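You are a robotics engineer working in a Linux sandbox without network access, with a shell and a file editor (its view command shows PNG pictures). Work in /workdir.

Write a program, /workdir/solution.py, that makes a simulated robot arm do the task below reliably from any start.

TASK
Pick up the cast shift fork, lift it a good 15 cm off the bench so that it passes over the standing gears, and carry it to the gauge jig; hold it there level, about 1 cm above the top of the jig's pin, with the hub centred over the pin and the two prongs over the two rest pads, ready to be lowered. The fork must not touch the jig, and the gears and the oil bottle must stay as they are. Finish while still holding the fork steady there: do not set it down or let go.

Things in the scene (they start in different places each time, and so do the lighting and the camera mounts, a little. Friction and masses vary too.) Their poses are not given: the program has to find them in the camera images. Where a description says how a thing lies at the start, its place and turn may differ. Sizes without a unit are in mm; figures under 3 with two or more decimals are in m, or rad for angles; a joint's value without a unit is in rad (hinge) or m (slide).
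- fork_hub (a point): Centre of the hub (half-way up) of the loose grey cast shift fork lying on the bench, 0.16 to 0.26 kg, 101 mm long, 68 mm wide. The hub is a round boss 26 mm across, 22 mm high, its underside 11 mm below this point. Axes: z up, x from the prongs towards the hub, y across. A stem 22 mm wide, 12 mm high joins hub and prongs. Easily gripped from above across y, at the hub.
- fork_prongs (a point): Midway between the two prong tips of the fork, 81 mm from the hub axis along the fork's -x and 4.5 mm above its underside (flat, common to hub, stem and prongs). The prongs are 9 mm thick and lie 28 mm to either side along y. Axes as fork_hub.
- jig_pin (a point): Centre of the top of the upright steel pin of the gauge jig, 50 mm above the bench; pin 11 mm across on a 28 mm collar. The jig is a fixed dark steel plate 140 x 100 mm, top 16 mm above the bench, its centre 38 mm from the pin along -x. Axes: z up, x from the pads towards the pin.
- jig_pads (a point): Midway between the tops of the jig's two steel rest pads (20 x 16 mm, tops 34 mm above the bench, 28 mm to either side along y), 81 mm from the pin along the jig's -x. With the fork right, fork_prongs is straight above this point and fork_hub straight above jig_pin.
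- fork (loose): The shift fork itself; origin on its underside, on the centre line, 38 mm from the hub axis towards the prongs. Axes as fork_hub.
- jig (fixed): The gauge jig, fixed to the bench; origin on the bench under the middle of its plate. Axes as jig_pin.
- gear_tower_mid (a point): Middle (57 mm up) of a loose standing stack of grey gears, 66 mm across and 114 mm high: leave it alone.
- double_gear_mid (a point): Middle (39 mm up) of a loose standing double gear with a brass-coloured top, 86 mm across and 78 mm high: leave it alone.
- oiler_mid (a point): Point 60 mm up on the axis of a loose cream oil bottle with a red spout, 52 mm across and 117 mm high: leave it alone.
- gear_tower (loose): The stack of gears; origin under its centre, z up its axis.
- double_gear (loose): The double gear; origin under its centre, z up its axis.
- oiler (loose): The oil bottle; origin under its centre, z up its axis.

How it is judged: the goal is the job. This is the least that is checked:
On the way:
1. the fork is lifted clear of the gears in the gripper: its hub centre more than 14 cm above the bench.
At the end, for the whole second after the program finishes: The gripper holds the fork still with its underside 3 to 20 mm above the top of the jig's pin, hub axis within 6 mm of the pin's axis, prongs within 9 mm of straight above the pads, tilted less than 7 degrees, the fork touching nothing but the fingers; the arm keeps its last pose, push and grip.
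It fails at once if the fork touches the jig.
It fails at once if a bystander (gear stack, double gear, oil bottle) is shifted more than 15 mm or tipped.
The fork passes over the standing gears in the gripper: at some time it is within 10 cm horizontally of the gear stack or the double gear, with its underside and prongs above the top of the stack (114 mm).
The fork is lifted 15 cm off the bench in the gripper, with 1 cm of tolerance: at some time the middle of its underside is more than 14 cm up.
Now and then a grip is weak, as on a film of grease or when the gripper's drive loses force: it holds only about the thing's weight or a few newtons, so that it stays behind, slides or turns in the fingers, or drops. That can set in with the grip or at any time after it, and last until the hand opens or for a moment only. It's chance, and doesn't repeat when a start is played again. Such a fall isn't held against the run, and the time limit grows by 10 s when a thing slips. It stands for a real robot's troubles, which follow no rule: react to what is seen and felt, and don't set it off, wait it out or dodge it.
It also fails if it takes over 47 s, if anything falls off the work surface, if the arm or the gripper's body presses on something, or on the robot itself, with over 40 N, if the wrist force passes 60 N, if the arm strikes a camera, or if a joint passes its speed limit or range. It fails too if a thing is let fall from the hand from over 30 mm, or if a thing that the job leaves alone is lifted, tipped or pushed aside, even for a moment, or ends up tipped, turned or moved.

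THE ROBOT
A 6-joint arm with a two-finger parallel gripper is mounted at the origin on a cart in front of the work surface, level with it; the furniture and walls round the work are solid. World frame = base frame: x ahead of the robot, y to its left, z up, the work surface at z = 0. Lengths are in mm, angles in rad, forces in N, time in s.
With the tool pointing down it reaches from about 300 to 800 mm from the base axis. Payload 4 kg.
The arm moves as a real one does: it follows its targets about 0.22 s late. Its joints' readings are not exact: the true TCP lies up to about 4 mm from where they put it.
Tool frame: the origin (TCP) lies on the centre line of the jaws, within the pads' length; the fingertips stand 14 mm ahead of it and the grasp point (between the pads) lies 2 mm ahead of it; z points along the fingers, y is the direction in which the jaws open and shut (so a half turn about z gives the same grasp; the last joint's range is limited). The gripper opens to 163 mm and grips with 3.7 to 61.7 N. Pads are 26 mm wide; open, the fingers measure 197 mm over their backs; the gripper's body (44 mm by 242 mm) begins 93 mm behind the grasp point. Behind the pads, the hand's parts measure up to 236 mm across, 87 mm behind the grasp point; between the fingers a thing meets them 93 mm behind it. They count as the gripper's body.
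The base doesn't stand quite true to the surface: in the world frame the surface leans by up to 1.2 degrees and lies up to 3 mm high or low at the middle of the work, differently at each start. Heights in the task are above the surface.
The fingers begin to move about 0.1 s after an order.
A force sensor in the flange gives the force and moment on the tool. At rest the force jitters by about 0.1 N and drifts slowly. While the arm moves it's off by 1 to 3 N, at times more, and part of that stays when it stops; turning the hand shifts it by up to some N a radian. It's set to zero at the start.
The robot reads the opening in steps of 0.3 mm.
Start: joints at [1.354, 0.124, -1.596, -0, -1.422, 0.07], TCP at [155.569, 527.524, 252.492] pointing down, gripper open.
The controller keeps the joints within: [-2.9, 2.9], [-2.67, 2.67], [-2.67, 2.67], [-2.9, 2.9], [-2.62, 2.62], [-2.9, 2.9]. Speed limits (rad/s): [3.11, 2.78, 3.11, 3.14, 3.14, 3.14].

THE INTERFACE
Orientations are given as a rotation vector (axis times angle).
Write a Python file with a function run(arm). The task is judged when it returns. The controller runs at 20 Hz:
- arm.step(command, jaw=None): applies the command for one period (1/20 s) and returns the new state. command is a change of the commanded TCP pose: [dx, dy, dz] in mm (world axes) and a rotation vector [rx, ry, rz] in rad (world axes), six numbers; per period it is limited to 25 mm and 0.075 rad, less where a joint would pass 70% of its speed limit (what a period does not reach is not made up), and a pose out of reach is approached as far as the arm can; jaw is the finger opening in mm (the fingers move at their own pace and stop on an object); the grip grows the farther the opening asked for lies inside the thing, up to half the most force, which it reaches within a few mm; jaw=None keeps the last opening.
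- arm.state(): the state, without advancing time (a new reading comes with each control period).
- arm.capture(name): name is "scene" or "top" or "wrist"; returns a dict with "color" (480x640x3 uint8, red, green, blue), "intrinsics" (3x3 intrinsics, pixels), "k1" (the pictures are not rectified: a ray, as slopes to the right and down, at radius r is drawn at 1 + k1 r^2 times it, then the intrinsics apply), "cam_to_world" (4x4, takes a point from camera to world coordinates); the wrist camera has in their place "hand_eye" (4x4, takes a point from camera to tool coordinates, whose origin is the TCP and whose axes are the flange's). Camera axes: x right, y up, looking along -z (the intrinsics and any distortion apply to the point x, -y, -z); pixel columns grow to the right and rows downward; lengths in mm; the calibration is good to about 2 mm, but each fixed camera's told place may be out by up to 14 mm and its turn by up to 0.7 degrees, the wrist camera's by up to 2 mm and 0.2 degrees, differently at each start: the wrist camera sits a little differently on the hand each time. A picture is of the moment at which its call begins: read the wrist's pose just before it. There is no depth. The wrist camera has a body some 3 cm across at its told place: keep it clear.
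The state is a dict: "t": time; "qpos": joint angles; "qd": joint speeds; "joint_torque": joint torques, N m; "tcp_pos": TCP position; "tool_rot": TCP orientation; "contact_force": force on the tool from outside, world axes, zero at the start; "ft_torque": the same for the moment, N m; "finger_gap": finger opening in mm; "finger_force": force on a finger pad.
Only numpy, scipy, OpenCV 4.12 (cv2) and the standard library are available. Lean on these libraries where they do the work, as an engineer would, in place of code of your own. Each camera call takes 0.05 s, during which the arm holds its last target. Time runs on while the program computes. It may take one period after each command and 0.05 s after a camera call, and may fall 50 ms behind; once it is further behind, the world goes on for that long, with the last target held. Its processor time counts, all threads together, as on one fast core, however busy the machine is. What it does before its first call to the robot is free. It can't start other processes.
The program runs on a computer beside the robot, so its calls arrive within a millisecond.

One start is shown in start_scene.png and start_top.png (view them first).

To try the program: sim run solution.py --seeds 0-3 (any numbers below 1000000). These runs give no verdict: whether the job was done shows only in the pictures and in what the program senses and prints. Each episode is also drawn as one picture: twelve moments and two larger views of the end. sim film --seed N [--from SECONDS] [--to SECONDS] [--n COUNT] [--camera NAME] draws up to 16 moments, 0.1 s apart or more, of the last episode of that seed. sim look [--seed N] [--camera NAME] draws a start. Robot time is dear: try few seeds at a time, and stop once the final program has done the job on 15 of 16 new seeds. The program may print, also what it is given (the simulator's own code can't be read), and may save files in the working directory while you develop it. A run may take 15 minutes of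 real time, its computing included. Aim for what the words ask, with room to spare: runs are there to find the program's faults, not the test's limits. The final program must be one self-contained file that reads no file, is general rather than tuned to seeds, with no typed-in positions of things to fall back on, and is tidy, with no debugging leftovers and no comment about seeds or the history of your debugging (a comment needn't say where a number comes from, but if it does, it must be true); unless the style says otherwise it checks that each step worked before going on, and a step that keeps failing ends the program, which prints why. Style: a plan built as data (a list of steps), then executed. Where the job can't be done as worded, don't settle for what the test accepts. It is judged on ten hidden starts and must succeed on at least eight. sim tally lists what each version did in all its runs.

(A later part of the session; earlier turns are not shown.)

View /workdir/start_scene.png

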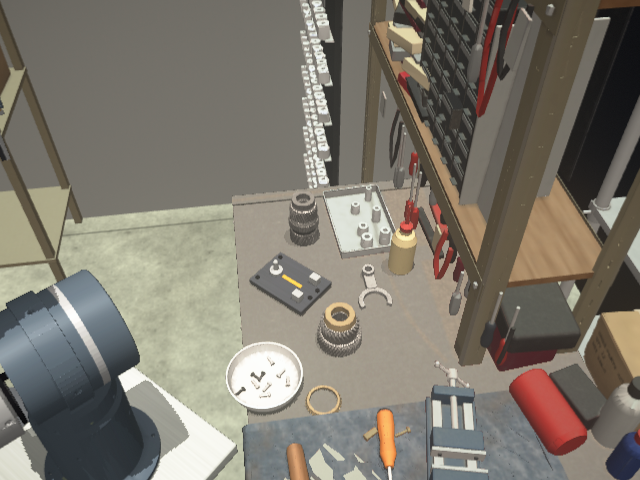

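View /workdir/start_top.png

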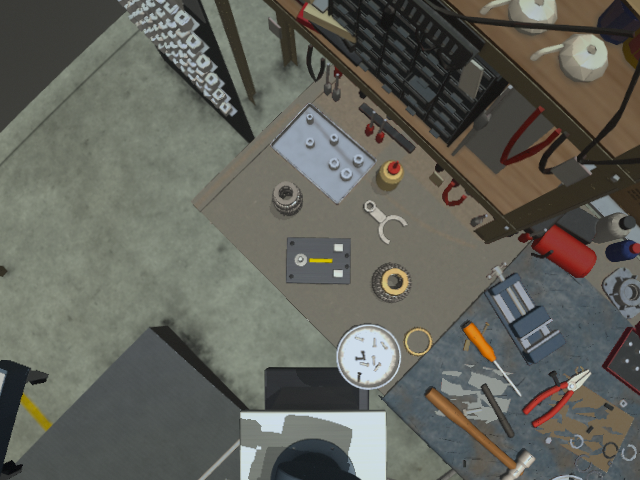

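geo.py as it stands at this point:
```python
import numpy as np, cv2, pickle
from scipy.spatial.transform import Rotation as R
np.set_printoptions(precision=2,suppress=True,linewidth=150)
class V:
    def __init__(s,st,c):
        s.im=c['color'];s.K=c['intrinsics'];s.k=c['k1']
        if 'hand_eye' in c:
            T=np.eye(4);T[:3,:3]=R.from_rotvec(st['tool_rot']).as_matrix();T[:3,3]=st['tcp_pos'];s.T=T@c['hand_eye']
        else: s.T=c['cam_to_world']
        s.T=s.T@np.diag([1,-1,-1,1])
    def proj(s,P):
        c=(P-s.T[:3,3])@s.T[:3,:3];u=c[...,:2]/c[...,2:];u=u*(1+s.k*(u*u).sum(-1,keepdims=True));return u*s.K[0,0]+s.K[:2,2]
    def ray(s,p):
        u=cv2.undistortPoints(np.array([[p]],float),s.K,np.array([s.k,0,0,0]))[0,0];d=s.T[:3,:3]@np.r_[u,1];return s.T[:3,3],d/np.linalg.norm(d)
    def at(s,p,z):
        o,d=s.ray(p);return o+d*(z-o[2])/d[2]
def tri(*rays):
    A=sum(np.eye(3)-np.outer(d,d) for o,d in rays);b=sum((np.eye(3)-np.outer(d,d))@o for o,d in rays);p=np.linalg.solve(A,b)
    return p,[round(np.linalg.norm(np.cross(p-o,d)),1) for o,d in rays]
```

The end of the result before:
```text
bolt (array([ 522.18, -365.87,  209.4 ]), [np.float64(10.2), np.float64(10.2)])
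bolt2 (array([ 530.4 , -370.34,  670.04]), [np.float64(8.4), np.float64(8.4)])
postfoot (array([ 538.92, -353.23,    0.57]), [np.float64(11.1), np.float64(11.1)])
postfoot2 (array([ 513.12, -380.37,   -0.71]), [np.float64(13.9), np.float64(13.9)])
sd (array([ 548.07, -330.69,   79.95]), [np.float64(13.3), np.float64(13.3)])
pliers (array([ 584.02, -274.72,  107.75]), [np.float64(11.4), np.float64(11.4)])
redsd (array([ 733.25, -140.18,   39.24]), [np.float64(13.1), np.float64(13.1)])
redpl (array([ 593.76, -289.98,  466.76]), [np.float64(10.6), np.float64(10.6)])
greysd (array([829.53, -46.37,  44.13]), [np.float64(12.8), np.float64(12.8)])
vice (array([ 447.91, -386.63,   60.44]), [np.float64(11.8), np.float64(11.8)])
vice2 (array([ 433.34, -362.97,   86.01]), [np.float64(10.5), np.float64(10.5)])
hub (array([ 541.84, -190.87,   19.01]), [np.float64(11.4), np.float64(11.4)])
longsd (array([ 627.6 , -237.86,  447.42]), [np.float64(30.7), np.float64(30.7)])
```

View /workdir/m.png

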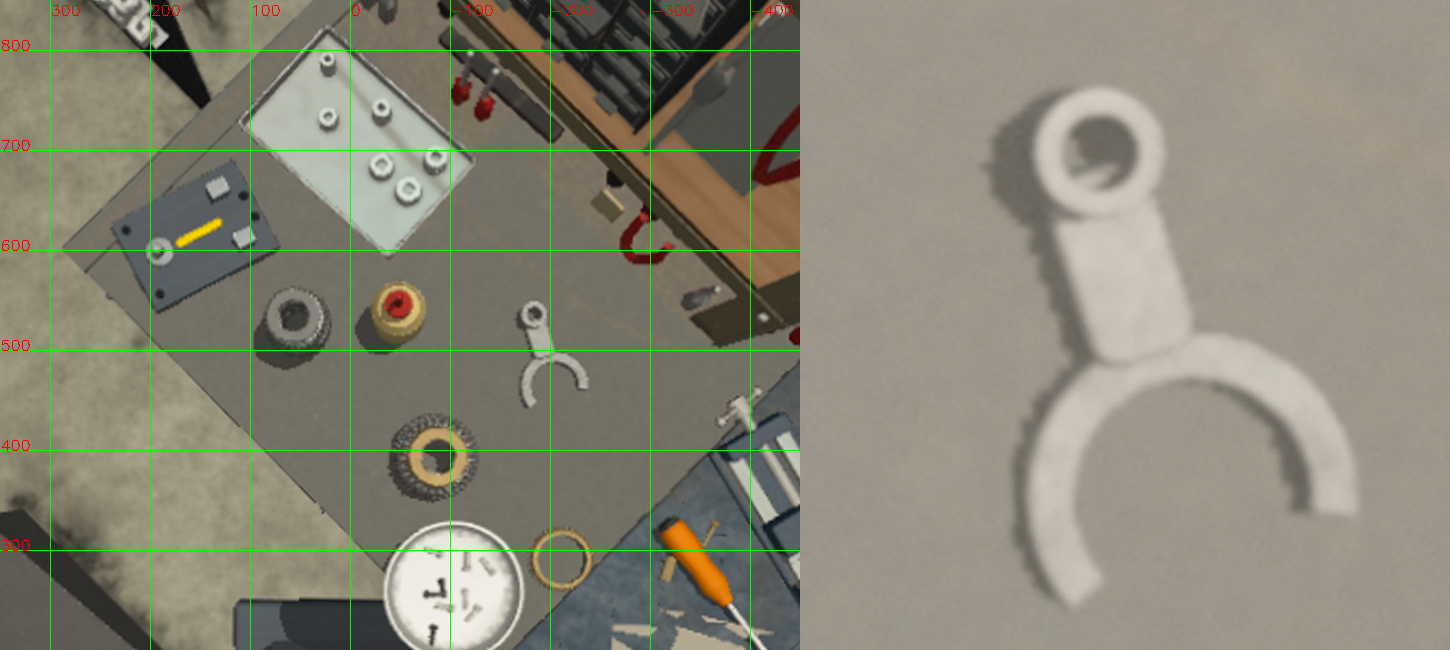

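```bash
cd /workdir; cat > probe.py <<'E'
import numpy as np, pickle, time, os
from scipy.spatial.transform import Rotation as R
np.set_printoptions(precision=3,suppress=True)
def run(arm):
    s=arm.state()
    D=[]
    def cap(n):
        s=arm.state(); c=arm.capture(n); D.append((n,s,c)); return c
    p=np.array(s['tcp_pos']); r=R.from_rotvec(s['tool_rot'])
    def go(P,yaw,n,tilt=0,jaw=None):
        nonlocal p,r
        Rr=R.from_euler('ZYX',[yaw,tilt,180],degrees=True)
        dp=np.array(P)-p; dr=(Rr*r.inv()).as_rotvec()
        u=np.linspace(0,1,n+1); u=np.diff(3*u**2-2*u**3)
        for k in u: s=arm.step(np.r_[dp*k,dr*k],jaw)
        p=np.array(P,float); r=Rr
        for i in range(14): s=arm.step(np.zeros(6))
        cap('wrist'); print(s['t'],s['tcp_pos'],s['contact_force'],s['ft_torque'],s['finger_gap'],s['finger_force'])
    go([620,150,170],-60,45)
    go([620,160,90],-60,20)
    go([620,150,170],60,40)
    go([590,0,280],-45,40,-20)
    go([500,-110,280],-45,25,-20)
    go([420,-200,280],-45,25,-20)
    go([420,-200,330],-45,25,-50)
    go([500,-100,330],-45,25,-50)
    go([470,-190,220],-45,30)
    go([470,-190,110],-45,20)
    go([470,-200,110],-160,40)
    go([470,-205,50],-160,20,jaw=90); cap('scene'); cap('top')
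    pickle.dump(D,open('data/probe1.pk','wb'))
E
sim run probe.py --seeds 1;python3 -c "
import cv2,numpy as np,pickle
D=pickle.load(open('data/probe1.pk','rb'))
I=[d[2]['color'][...,::-1] for d in D]
I=I[:8]+I[9:13]
cv2.imwrite('m.png',np.vstack([np.hstack(I[i:i+3]) for i in range(0,12,3)]))"
```

View /workdir/m.png

```text
seed 1: ran (28.15 s)
  peaks (forces smoothed over 0.04 s; joint_speed as a share of its limit): {'wrist_N': 0.75, 'joint_speed': 0.48}
  printed:
    2.95 [619.882 150.745 170.933] [-8.843  5.229 -0.27 ] [ 0.028  0.041 -0.125] 163.35000000000002 0.0
    4.7 [620.193 160.484  90.999] [-8.64   4.666 -0.079] [ 0.027  0.044 -0.115] 163.35000000000002 0.0
    7.45 [620.063 150.332 170.503] [-1.271 -0.498 -0.08 ] [-0.011  0.023  0.01 ] 163.35000000000002 0.0
    10.2 [590.217   0.635 281.268] [-8.637  4.373 -1.208] [ 0.216  0.209 -0.103] 163.35000000000002 0.0
    12.2 [ 500.245 -109.372  280.759] [-8.577  4.481 -1.509] [ 0.219  0.212 -0.108] 163.35000000000002 0.0
    14.2 [ 420.238 -199.385  280.78 ] [-8.469  5.12  -1.469] [ 0.226  0.193 -0.109] 163.35000000000002 0.0
    16.2 [ 420.14  -199.626  330.653] [-10.406   4.879  -3.911] [ 0.452  0.377 -0.115] 163.35000000000002 0.0
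    18.2 [500.009 -99.696 330.9  ] [-9.372  4.795 -3.46 ] [ 0.46  0.39 -0.1 ] 163.35000000000002 0.0
    20.45 [ 470.112 -189.323  221.042] [-7.577  3.964 -0.72 ] [ 0.019  0.037 -0.094] 163.35000000000002 0.0
    22.2 [ 470.232 -189.578  111.057] [-8.083  3.551  0.448] [ 0.02   0.036 -0.092] 163.35000000000002 0.0
    24.95 [ 470.08  -199.394  110.663] [-1.327  9.644 -0.042] [ 0.057  0.008 -0.157] 163.35000000000002 0.0
    26.7 [ 470.223 -204.418   50.943] [-1.372  9.296  0.205] [ 0.052  0.    -0.158] 89.92500000000001 0.0
seed 1 drawn, picture: /workdir/pics/film_2_1.png
1 run
```

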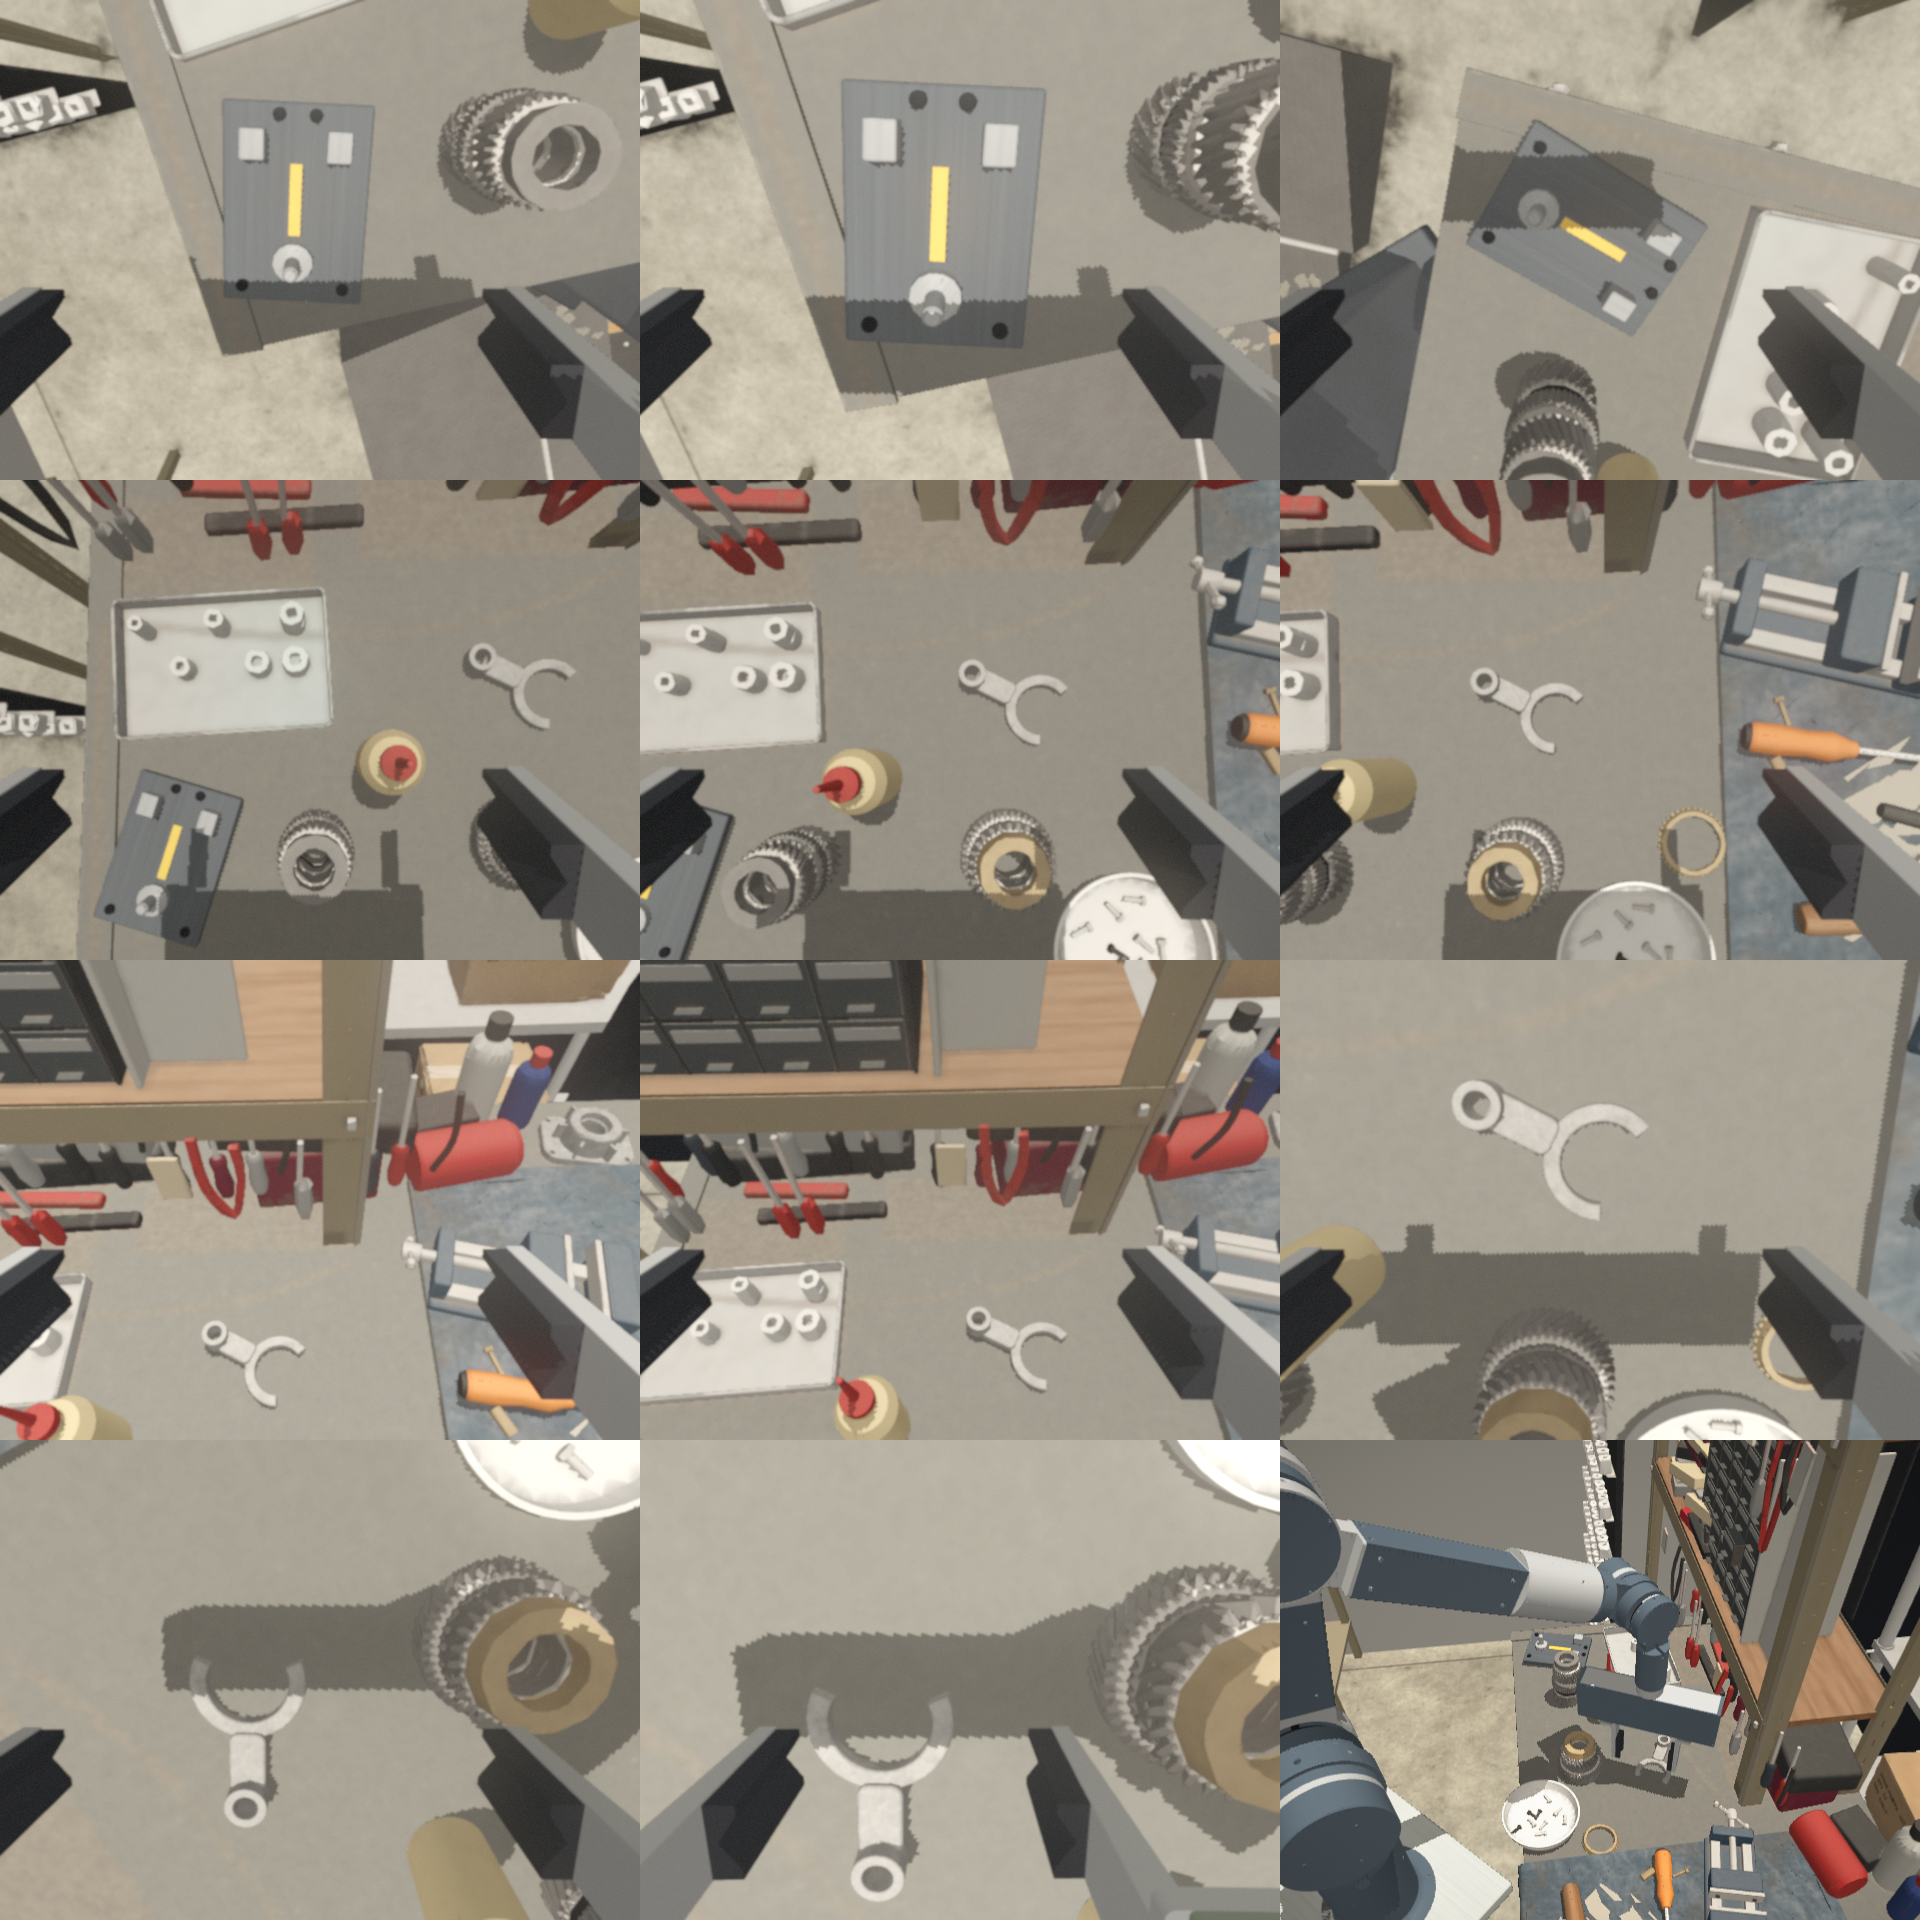

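```bash
cd /workdir; cat > a.py <<'E'
from geo import *
D=pickle.load(open('data/probe1.pk','rb'));W=[V(*d[1:]) for d in D]
I=W[:8]+W[9:13]
def r(x,y): return I[int(y//480*3+x//640)].ray((x%640,y%480))
Q={}
for n,*pp in [('bolt',(351,1123),(1144,1110)),('postfoot',(1086,563),(1604,573),(324,1244),(1070,1234)),('sd',(1581,550),(305,1218),(1068,1206)),('pliers',(1005,541),(1495,552),(236,1216),(1004,1204)),('redsd',(294,553),(778,566),(820,1232)),('vice',(1209,578),(1709,590),(411,1251),(1166,1240)),('hub',(483,655),(970,671),(1484,680),(213,1332),(977,1318),(1474,1105),(245,1808),(877,1878)),('tipL',(575,672),(1067,688),(1582,697),(1648,1128),(190,1662),(811,1690)),('tipR',(549,727),(1040,743),(1553,752),(1599,1219),(301,1660),(946,1690)),
 ('padL',(251,144),(879,140),(1664,239),(146,804)),('padR',(340,148),(1001,145),(1620,305),(207,823)),('pin',(291,273),(933,314),(1531,211),(146,908)),('c1',(223,99),(842,79),(1706,222)),('c2',(374,106),(1045,89),(1634,335)),('c3',(360,302),(1023,348),(1467,243)),('c4',(846,346),(1538,120)),('spout',(403,764),(815,791),(840,1381))]:
  p,e=tri(*[r(*q) for q in pp]);Q[n]=p;print(n,p,np.array(e),p[0]-p[1])
def ortho(v,o,yaw,z,x0,x1,w,s):
    xs=np.arange(x0,x1,1/s);ys=np.arange(w,-w,-1/s);X,Y=np.meshgrid(xs,ys)
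    P=np.stack([X,Y,0*X+z],-1)@R.from_euler('z',yaw).as_matrix().T+o
    im=cv2.remap(v.im[...,::-1].copy(),v.proj(P).astype('f4'),None,cv2.INTER_CUBIC)
    for x in range(x0,x1,10):
        cv2.putText(im,str(x),(int((x-x0)*s),12),0,.4,(0,0,255))
        for y in range(-w,w,10): cv2.circle(im,(int((x-x0)*s),int((w-y)*s)),1,(0,0,255),-1)
    return im
d=Q['hub']-(Q['tipL']+Q['tipR'])/2;yaw=np.arctan2(d[1],d[0])
d=Q['c3']+Q['c4']-Q['c1']-Q['c2'];jy=np.arctan2(d[1],d[0]);jc=(Q['c3']+Q['c4']+Q['c1']+Q['c2'])/4
a=[ortho(I[8],Q['hub'],yaw,z,-100,20,40,8) for z in (0,-10,-13)]+[ortho(I[10],Q['hub'],yaw,-13,-100,20,40,8)]
b=[ortho(I[1],jc,jy,0,-80,80,60,6),cv2.resize(I[10].im[240:480,200:520,::-1],None,fx=3,fy=3)]
cv2.imwrite('m.png',np.vstack([np.hstack(a[:2]),np.hstack(a[2:]),np.hstack(b)]))
E
python3 a.py
```

View /workdir/m.png

```text
bolt [ 527.27 -368.76  208.98] [0.2 0.2] 896.0292344460527
postfoot [ 543.35 -356.24   -1.05] [1.4 0.9 0.3 0.8] 899.5904635191417
sd [ 547.48 -331.82   82.05] [1.  0.5 0.6] 879.3038584357387
pliers [ 592.45 -280.08   93.22] [1.4 0.6 0.3 1.2] 872.52723102708
redsd [ 738.43 -140.01   32.26] [0.5 1.7 1.3] 878.4442623953361
vice [ 454.36 -397.3    45.38] [2.8 0.6 0.2 2.4] 851.6579962409598
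hub [ 546.81 -197.99   18.42] [0.6 1.6 0.9 1.9 1.9 1.3 2.7 2.6] 744.7988275377691
tipL [ 471.97 -253.61    9.12] [2.5 1.7 2.5 1.3 4.8 3. ] 725.5859824198756
tipR [ 452.94 -196.93    5.6 ] [0.7 0.5 2.1 1.7 1.5 2.8] 649.864900991063
padL [669.29 115.57  33.57] [0.7 0.3 0.5 0.5] 553.7161562913701
padR [620.39  89.27  31.9 ] [1.  0.6 0.7 1.7] 531.1213173098638
pin [605.25 175.75  35.88] [1.2 1.1 1.  1.4] 429.49833644891953
c1 [700.49 103.39   9.18] [0.6 0.6 1. ] 597.096802221175
c2 [615.4   57.29  18.42] [0.1 0.2 0. ] 558.1068540041093
c3 [550.12 176.11  17.51] [0.4 0.1 0.3] 374.0049073944823
c4 [635.54 221.14  23.52] [1.1 1.1] 414.39489048962673
spout [549.21 -57.41 162.93] [1.  1.6 1.9] 606.6214605934604
```

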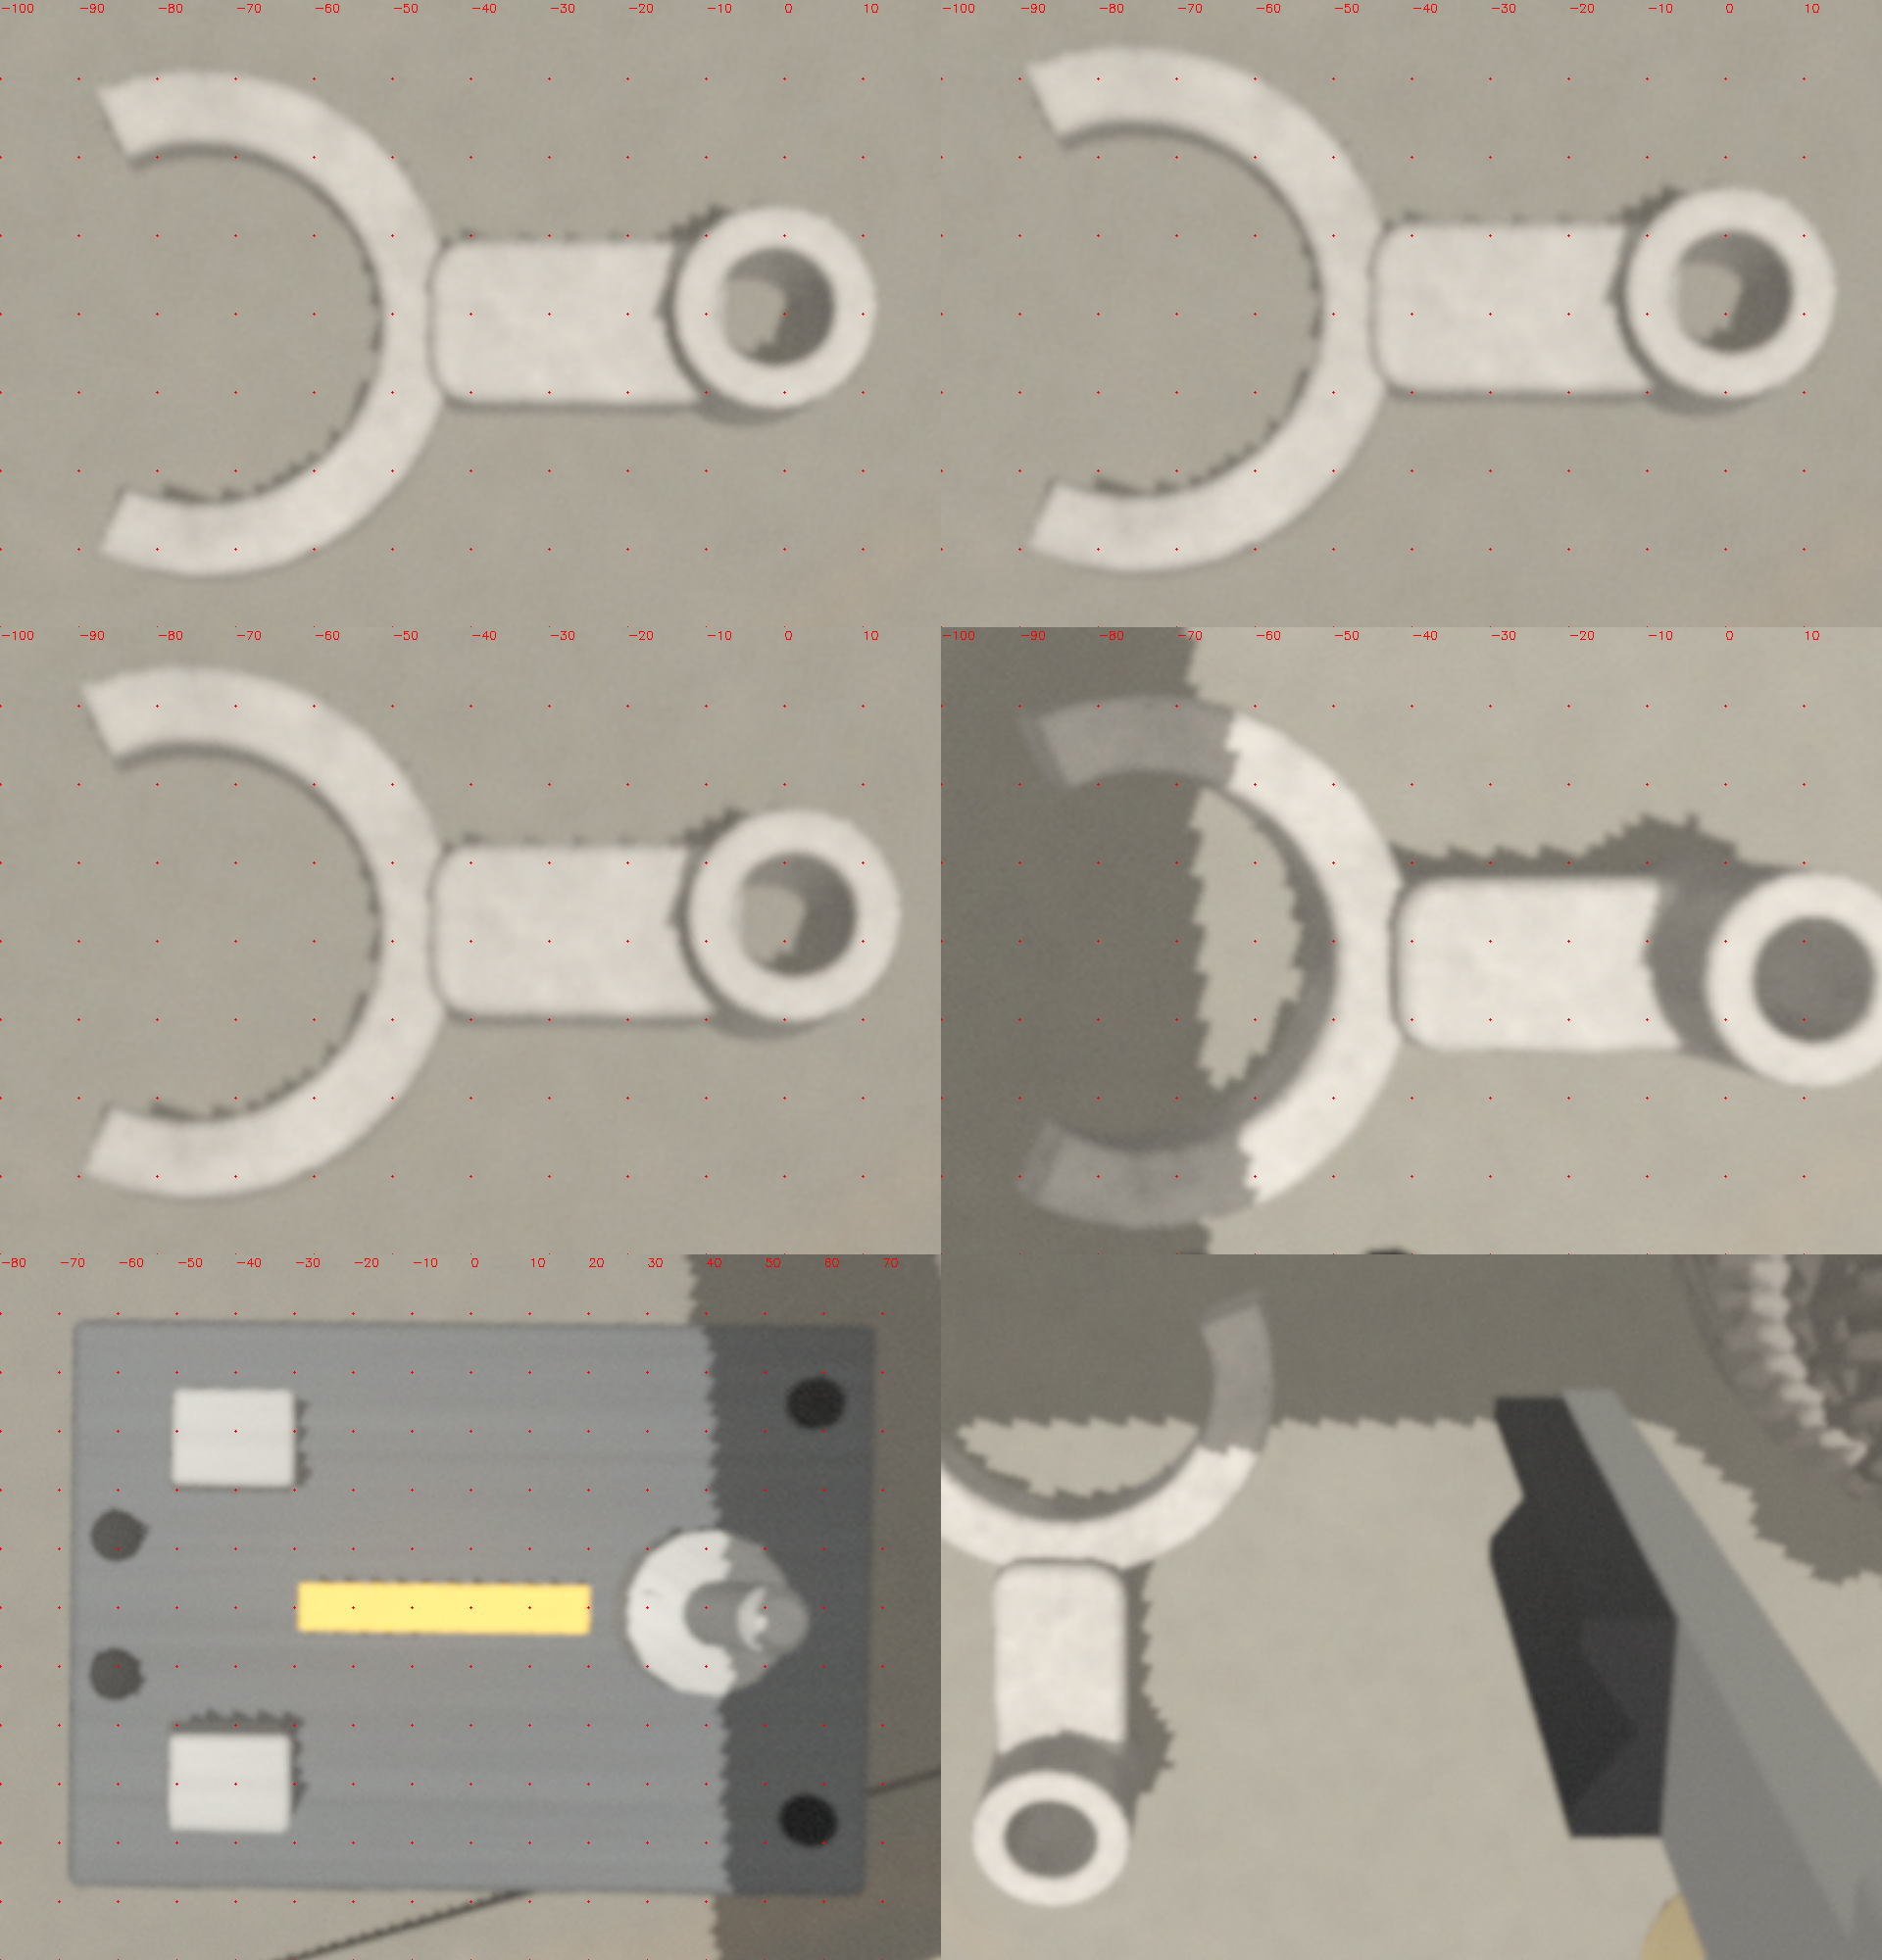

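```bash
cd /workdir; cat > b.py <<'E'
from geo import *
from scipy.optimize import least_squares
from scipy.ndimage import map_coordinates
D=pickle.load(open('data/probe1.pk','rb'));W=[V(*d[1:]) for d in D]
v=V(dict(tool_rot=[0,0,0],tcp_pos=[0,0,0]),D[11][2]);k=1920/1882
for x,y in [(1497,1398),(1496,1415),(1524,1497),(1491,1540),(1491,1558),(1571,1836),(1582,1618)]:
    o,d=v.ray((200+(x*k-960)/3-.33,240+(y*k-1280)/3-.33));print(o+d*(45-o[1])/d[1])
for x,y,Y in [(484,290,81.7),(482,297,81.7),(495,316,81.7),(479,337,81.7),(479,343,81.7),(541,438,81.7),(551,365,81.7),(63,290,-81.7),(64,297,-81.7),(53,317,-81.7),(71,338,-81.7),(71,344,-81.7)]:
    o,d=v.ray((x,y));print(o+d*(Y-o[1])/d[1])
sc=W[12];st=D[12][1];Rm=R.from_rotvec(st['tool_rot']);im=cv2.resize(sc.im[...,::-1],None,fx=3,fy=3,interpolation=cv2.INTER_CUBIC)
for z in (-91,-130,-170):
    P=Rm.apply([[x,y,z] for x,y in [(22,121),(22,-121),(-22,-121),(-22,121)]])+st['tcp_pos'];cv2.polylines(im,[(sc.proj(P)*3).astype('i4')],1,(0,0,255))
for z in range(0,450,50):
    p=(sc.proj(Rm.apply([0,0,-z])+st['tcp_pos'])*3).astype(int);cv2.putText(im,'.'+str(z),tuple(map(int,p)),0,.6,(0,255,0),2)
cv2.imwrite('m.png',im[100:1200,400:1700])
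def arc(cx,cy,r,z,a0,a1,n,sg=1):
    a=np.linspace(a0,a1,n);N=np.c_[np.cos(a),np.sin(a),0*a];return np.c_[N*r+[cx,cy,z],N*sg]
def seg(a,b,z,n):
    a=np.array(a,float);b=np.array(b,float);t=np.linspace(.15,.85,n)[:,None];d=(b-a)/np.linalg.norm(b-a)
    return np.c_[a+t*(b-a),np.full(n,z),np.tile([d[1],-d[0],0],(n,1))]
def rect(x0,x1,y0,y1,z,n): 
    c=[(x0,y0),(x1,y0),(x1,y1),(x0,y1)];return np.vstack([seg(c[i],c[(i+1)%4],z,n) for i in range(4)])
def fork(p):
    cx,ro,ri,a,w,rh,rb=p;a=np.radians(a);e=lambda r,s:(cx+r*np.cos(a),s*r*np.sin(a))
    return np.vstack([arc(0,0,rh,22,-2.2,2.2,24),arc(0,0,rb,22,0,6,16,-1),arc(cx,0,ro,9,.45,1.95,20),arc(cx,0,ro,9,-.45,-1.95,20),arc(cx,0,ri,9,-1.95,1.95,40,-1),seg((-45,-w),(-10,-w),12,10),seg((-10,w),(-45,w),12,10),seg(e(ro,1),e(ri,1),9,3),seg(e(ri,-1),e(ro,-1),9,3)])
def jig(p):
    s0,s1,sw,cz,bx,by,ax,ay,br,bz,px,py=p
    return np.vstack([rect(s0,s1,-sw,sw,16.3,6),rect(-53,-33,20,36,34,6),rect(-53,-33,-36,-20,34,6),arc(38,0,14,cz,0,6,24),rect(-px,px,-py,py,16,20)*[1,1,1,-1,-1,1]]+[arc(x,s*y,br,bz,0,5.8,10,-1) for x,y in [(bx,by),(ax,ay)] for s in (1,-1)])
def run(model,p,views,x0):
    X=np.tile(x0,(len(views),1)).astype(float);p=np.array(p,float)
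    def pr(v,M,x): return v.proj(R.from_euler('ZYX',x[3:]).apply(M)+x[:3])
    for rng in (8,5,3,2,2):
        M=model(p);obs=[]
        for v,x in zip(views,X):
            g=cv2.GaussianBlur(v.im.astype('f4').mean(2),(0,0),.6);u=pr(v,M[:,:3],x);t=pr(v,M[:,:3]+np.cross([0,0,1],M[:,3:]),x)-u;n=np.c_[-t[:,1],t[:,0]];n/=np.linalg.norm(n,axis=1)[:,None]
            s=np.arange(-rng,rng+.01,.1);q=u[:,None]+s[:,None]*n[:,None];f=lambda q:map_coordinates(g,[q[...,1],q[...,0]],order=3)
            G=f(q-n[:,None]*.7)-f(q+n[:,None]*.7);obs.append((u+s[G.argmax(1)][:,None]*n,n,G.max(1)>5))
        def res(z):
            M=model(z[:len(p)]);Z=z[len(p):].reshape(-1,6)
            return np.concatenate([((pr(v,M[:,:3],x)-o)*n).sum(1)[k] for v,x,(o,n,k) in zip(views,Z,obs)]+[Z[:,4:].ravel()*20])
        r=least_squares(res,np.r_[p,X.ravel()],loss='cauchy',f_scale=rng/6,x_scale='jac');p=r.x[:len(p)];X=r.x[len(p):].reshape(-1,6)
    print(p,np.median(abs(r.fun)));print(np.c_[X[:,:3],np.degrees(X[:,3:])])
run(fork,[-75.5,33,23.5,115,10.5,13,7.5],[W[i] for i in (3,4,5,8,9,10,11)],[546.5,-198,-2,.31,0,0])
run(jig,[-30,20,4,22,58,35,-60,12,4.5,17,70,50],W[:4],[625.4,139.5,0,np.radians(118.5),0,0])
E
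python3 b.py
```

View /workdir/m.png

```text
[ 7.38 45.   19.56]
[ 4.76 45.   19.76]
[ 3.92 45.   -3.98]
[-14.2  45.   19.3]
[-16.66  45.    18.62]
[-17.06  45.   -38.62]
[  7.3   45.   -37.52]
[ 8.83 81.7  14.55]
[ 5.28 81.7  15.88]
[ 3.95 81.7   1.28]
[-11.76  81.7   14.74]
[-14.12  81.7   14.09]
[-15.15  81.7  -40.76]
[  8.77  81.7  -40.46]
[ 10.49 -81.7   10.48]
[  7.62 -81.7   10.42]
[  3.49 -81.7    1.47]
[-10.1  -81.7   10.87]
[-12.39 -81.7   10.24]
[-70.53  31.94  23.13 114.3    9.99  12.09   7.07] 0.10809225904291146
[[ 548.32 -189.12   17.59   18.13    0.99    0.56]
 [ 543.64 -194.06   17.97   18.18    0.18    0.37]
 [ 539.78 -198.38   17.31   17.89    0.14   -0.26]
 [ 544.13 -200.33   13.38   17.73    0.88   -0.3 ]
 [ 543.7  -200.65    8.92   17.72    0.74   -0.21]
 [ 539.93 -201.08    9.61   17.86    0.68   -0.19]
 [ 539.77 -201.39    6.53   17.73    0.74   -0.48]]
[-30.01  21.11   4.29  25.96  58.23  36.04 -61.92  12.02   4.46  19.89  70.4   50.39] 0.20639380739276275
[[624.81 141.4   -7.02 118.25  -0.44   1.15]
 [624.49 141.2   -7.17 118.25  -0.55   1.17]
 [622.63 138.01  -6.24 118.04  -1.03   0.74]
 [622.78 139.81  -2.76 118.25   0.43   1.92]]
```

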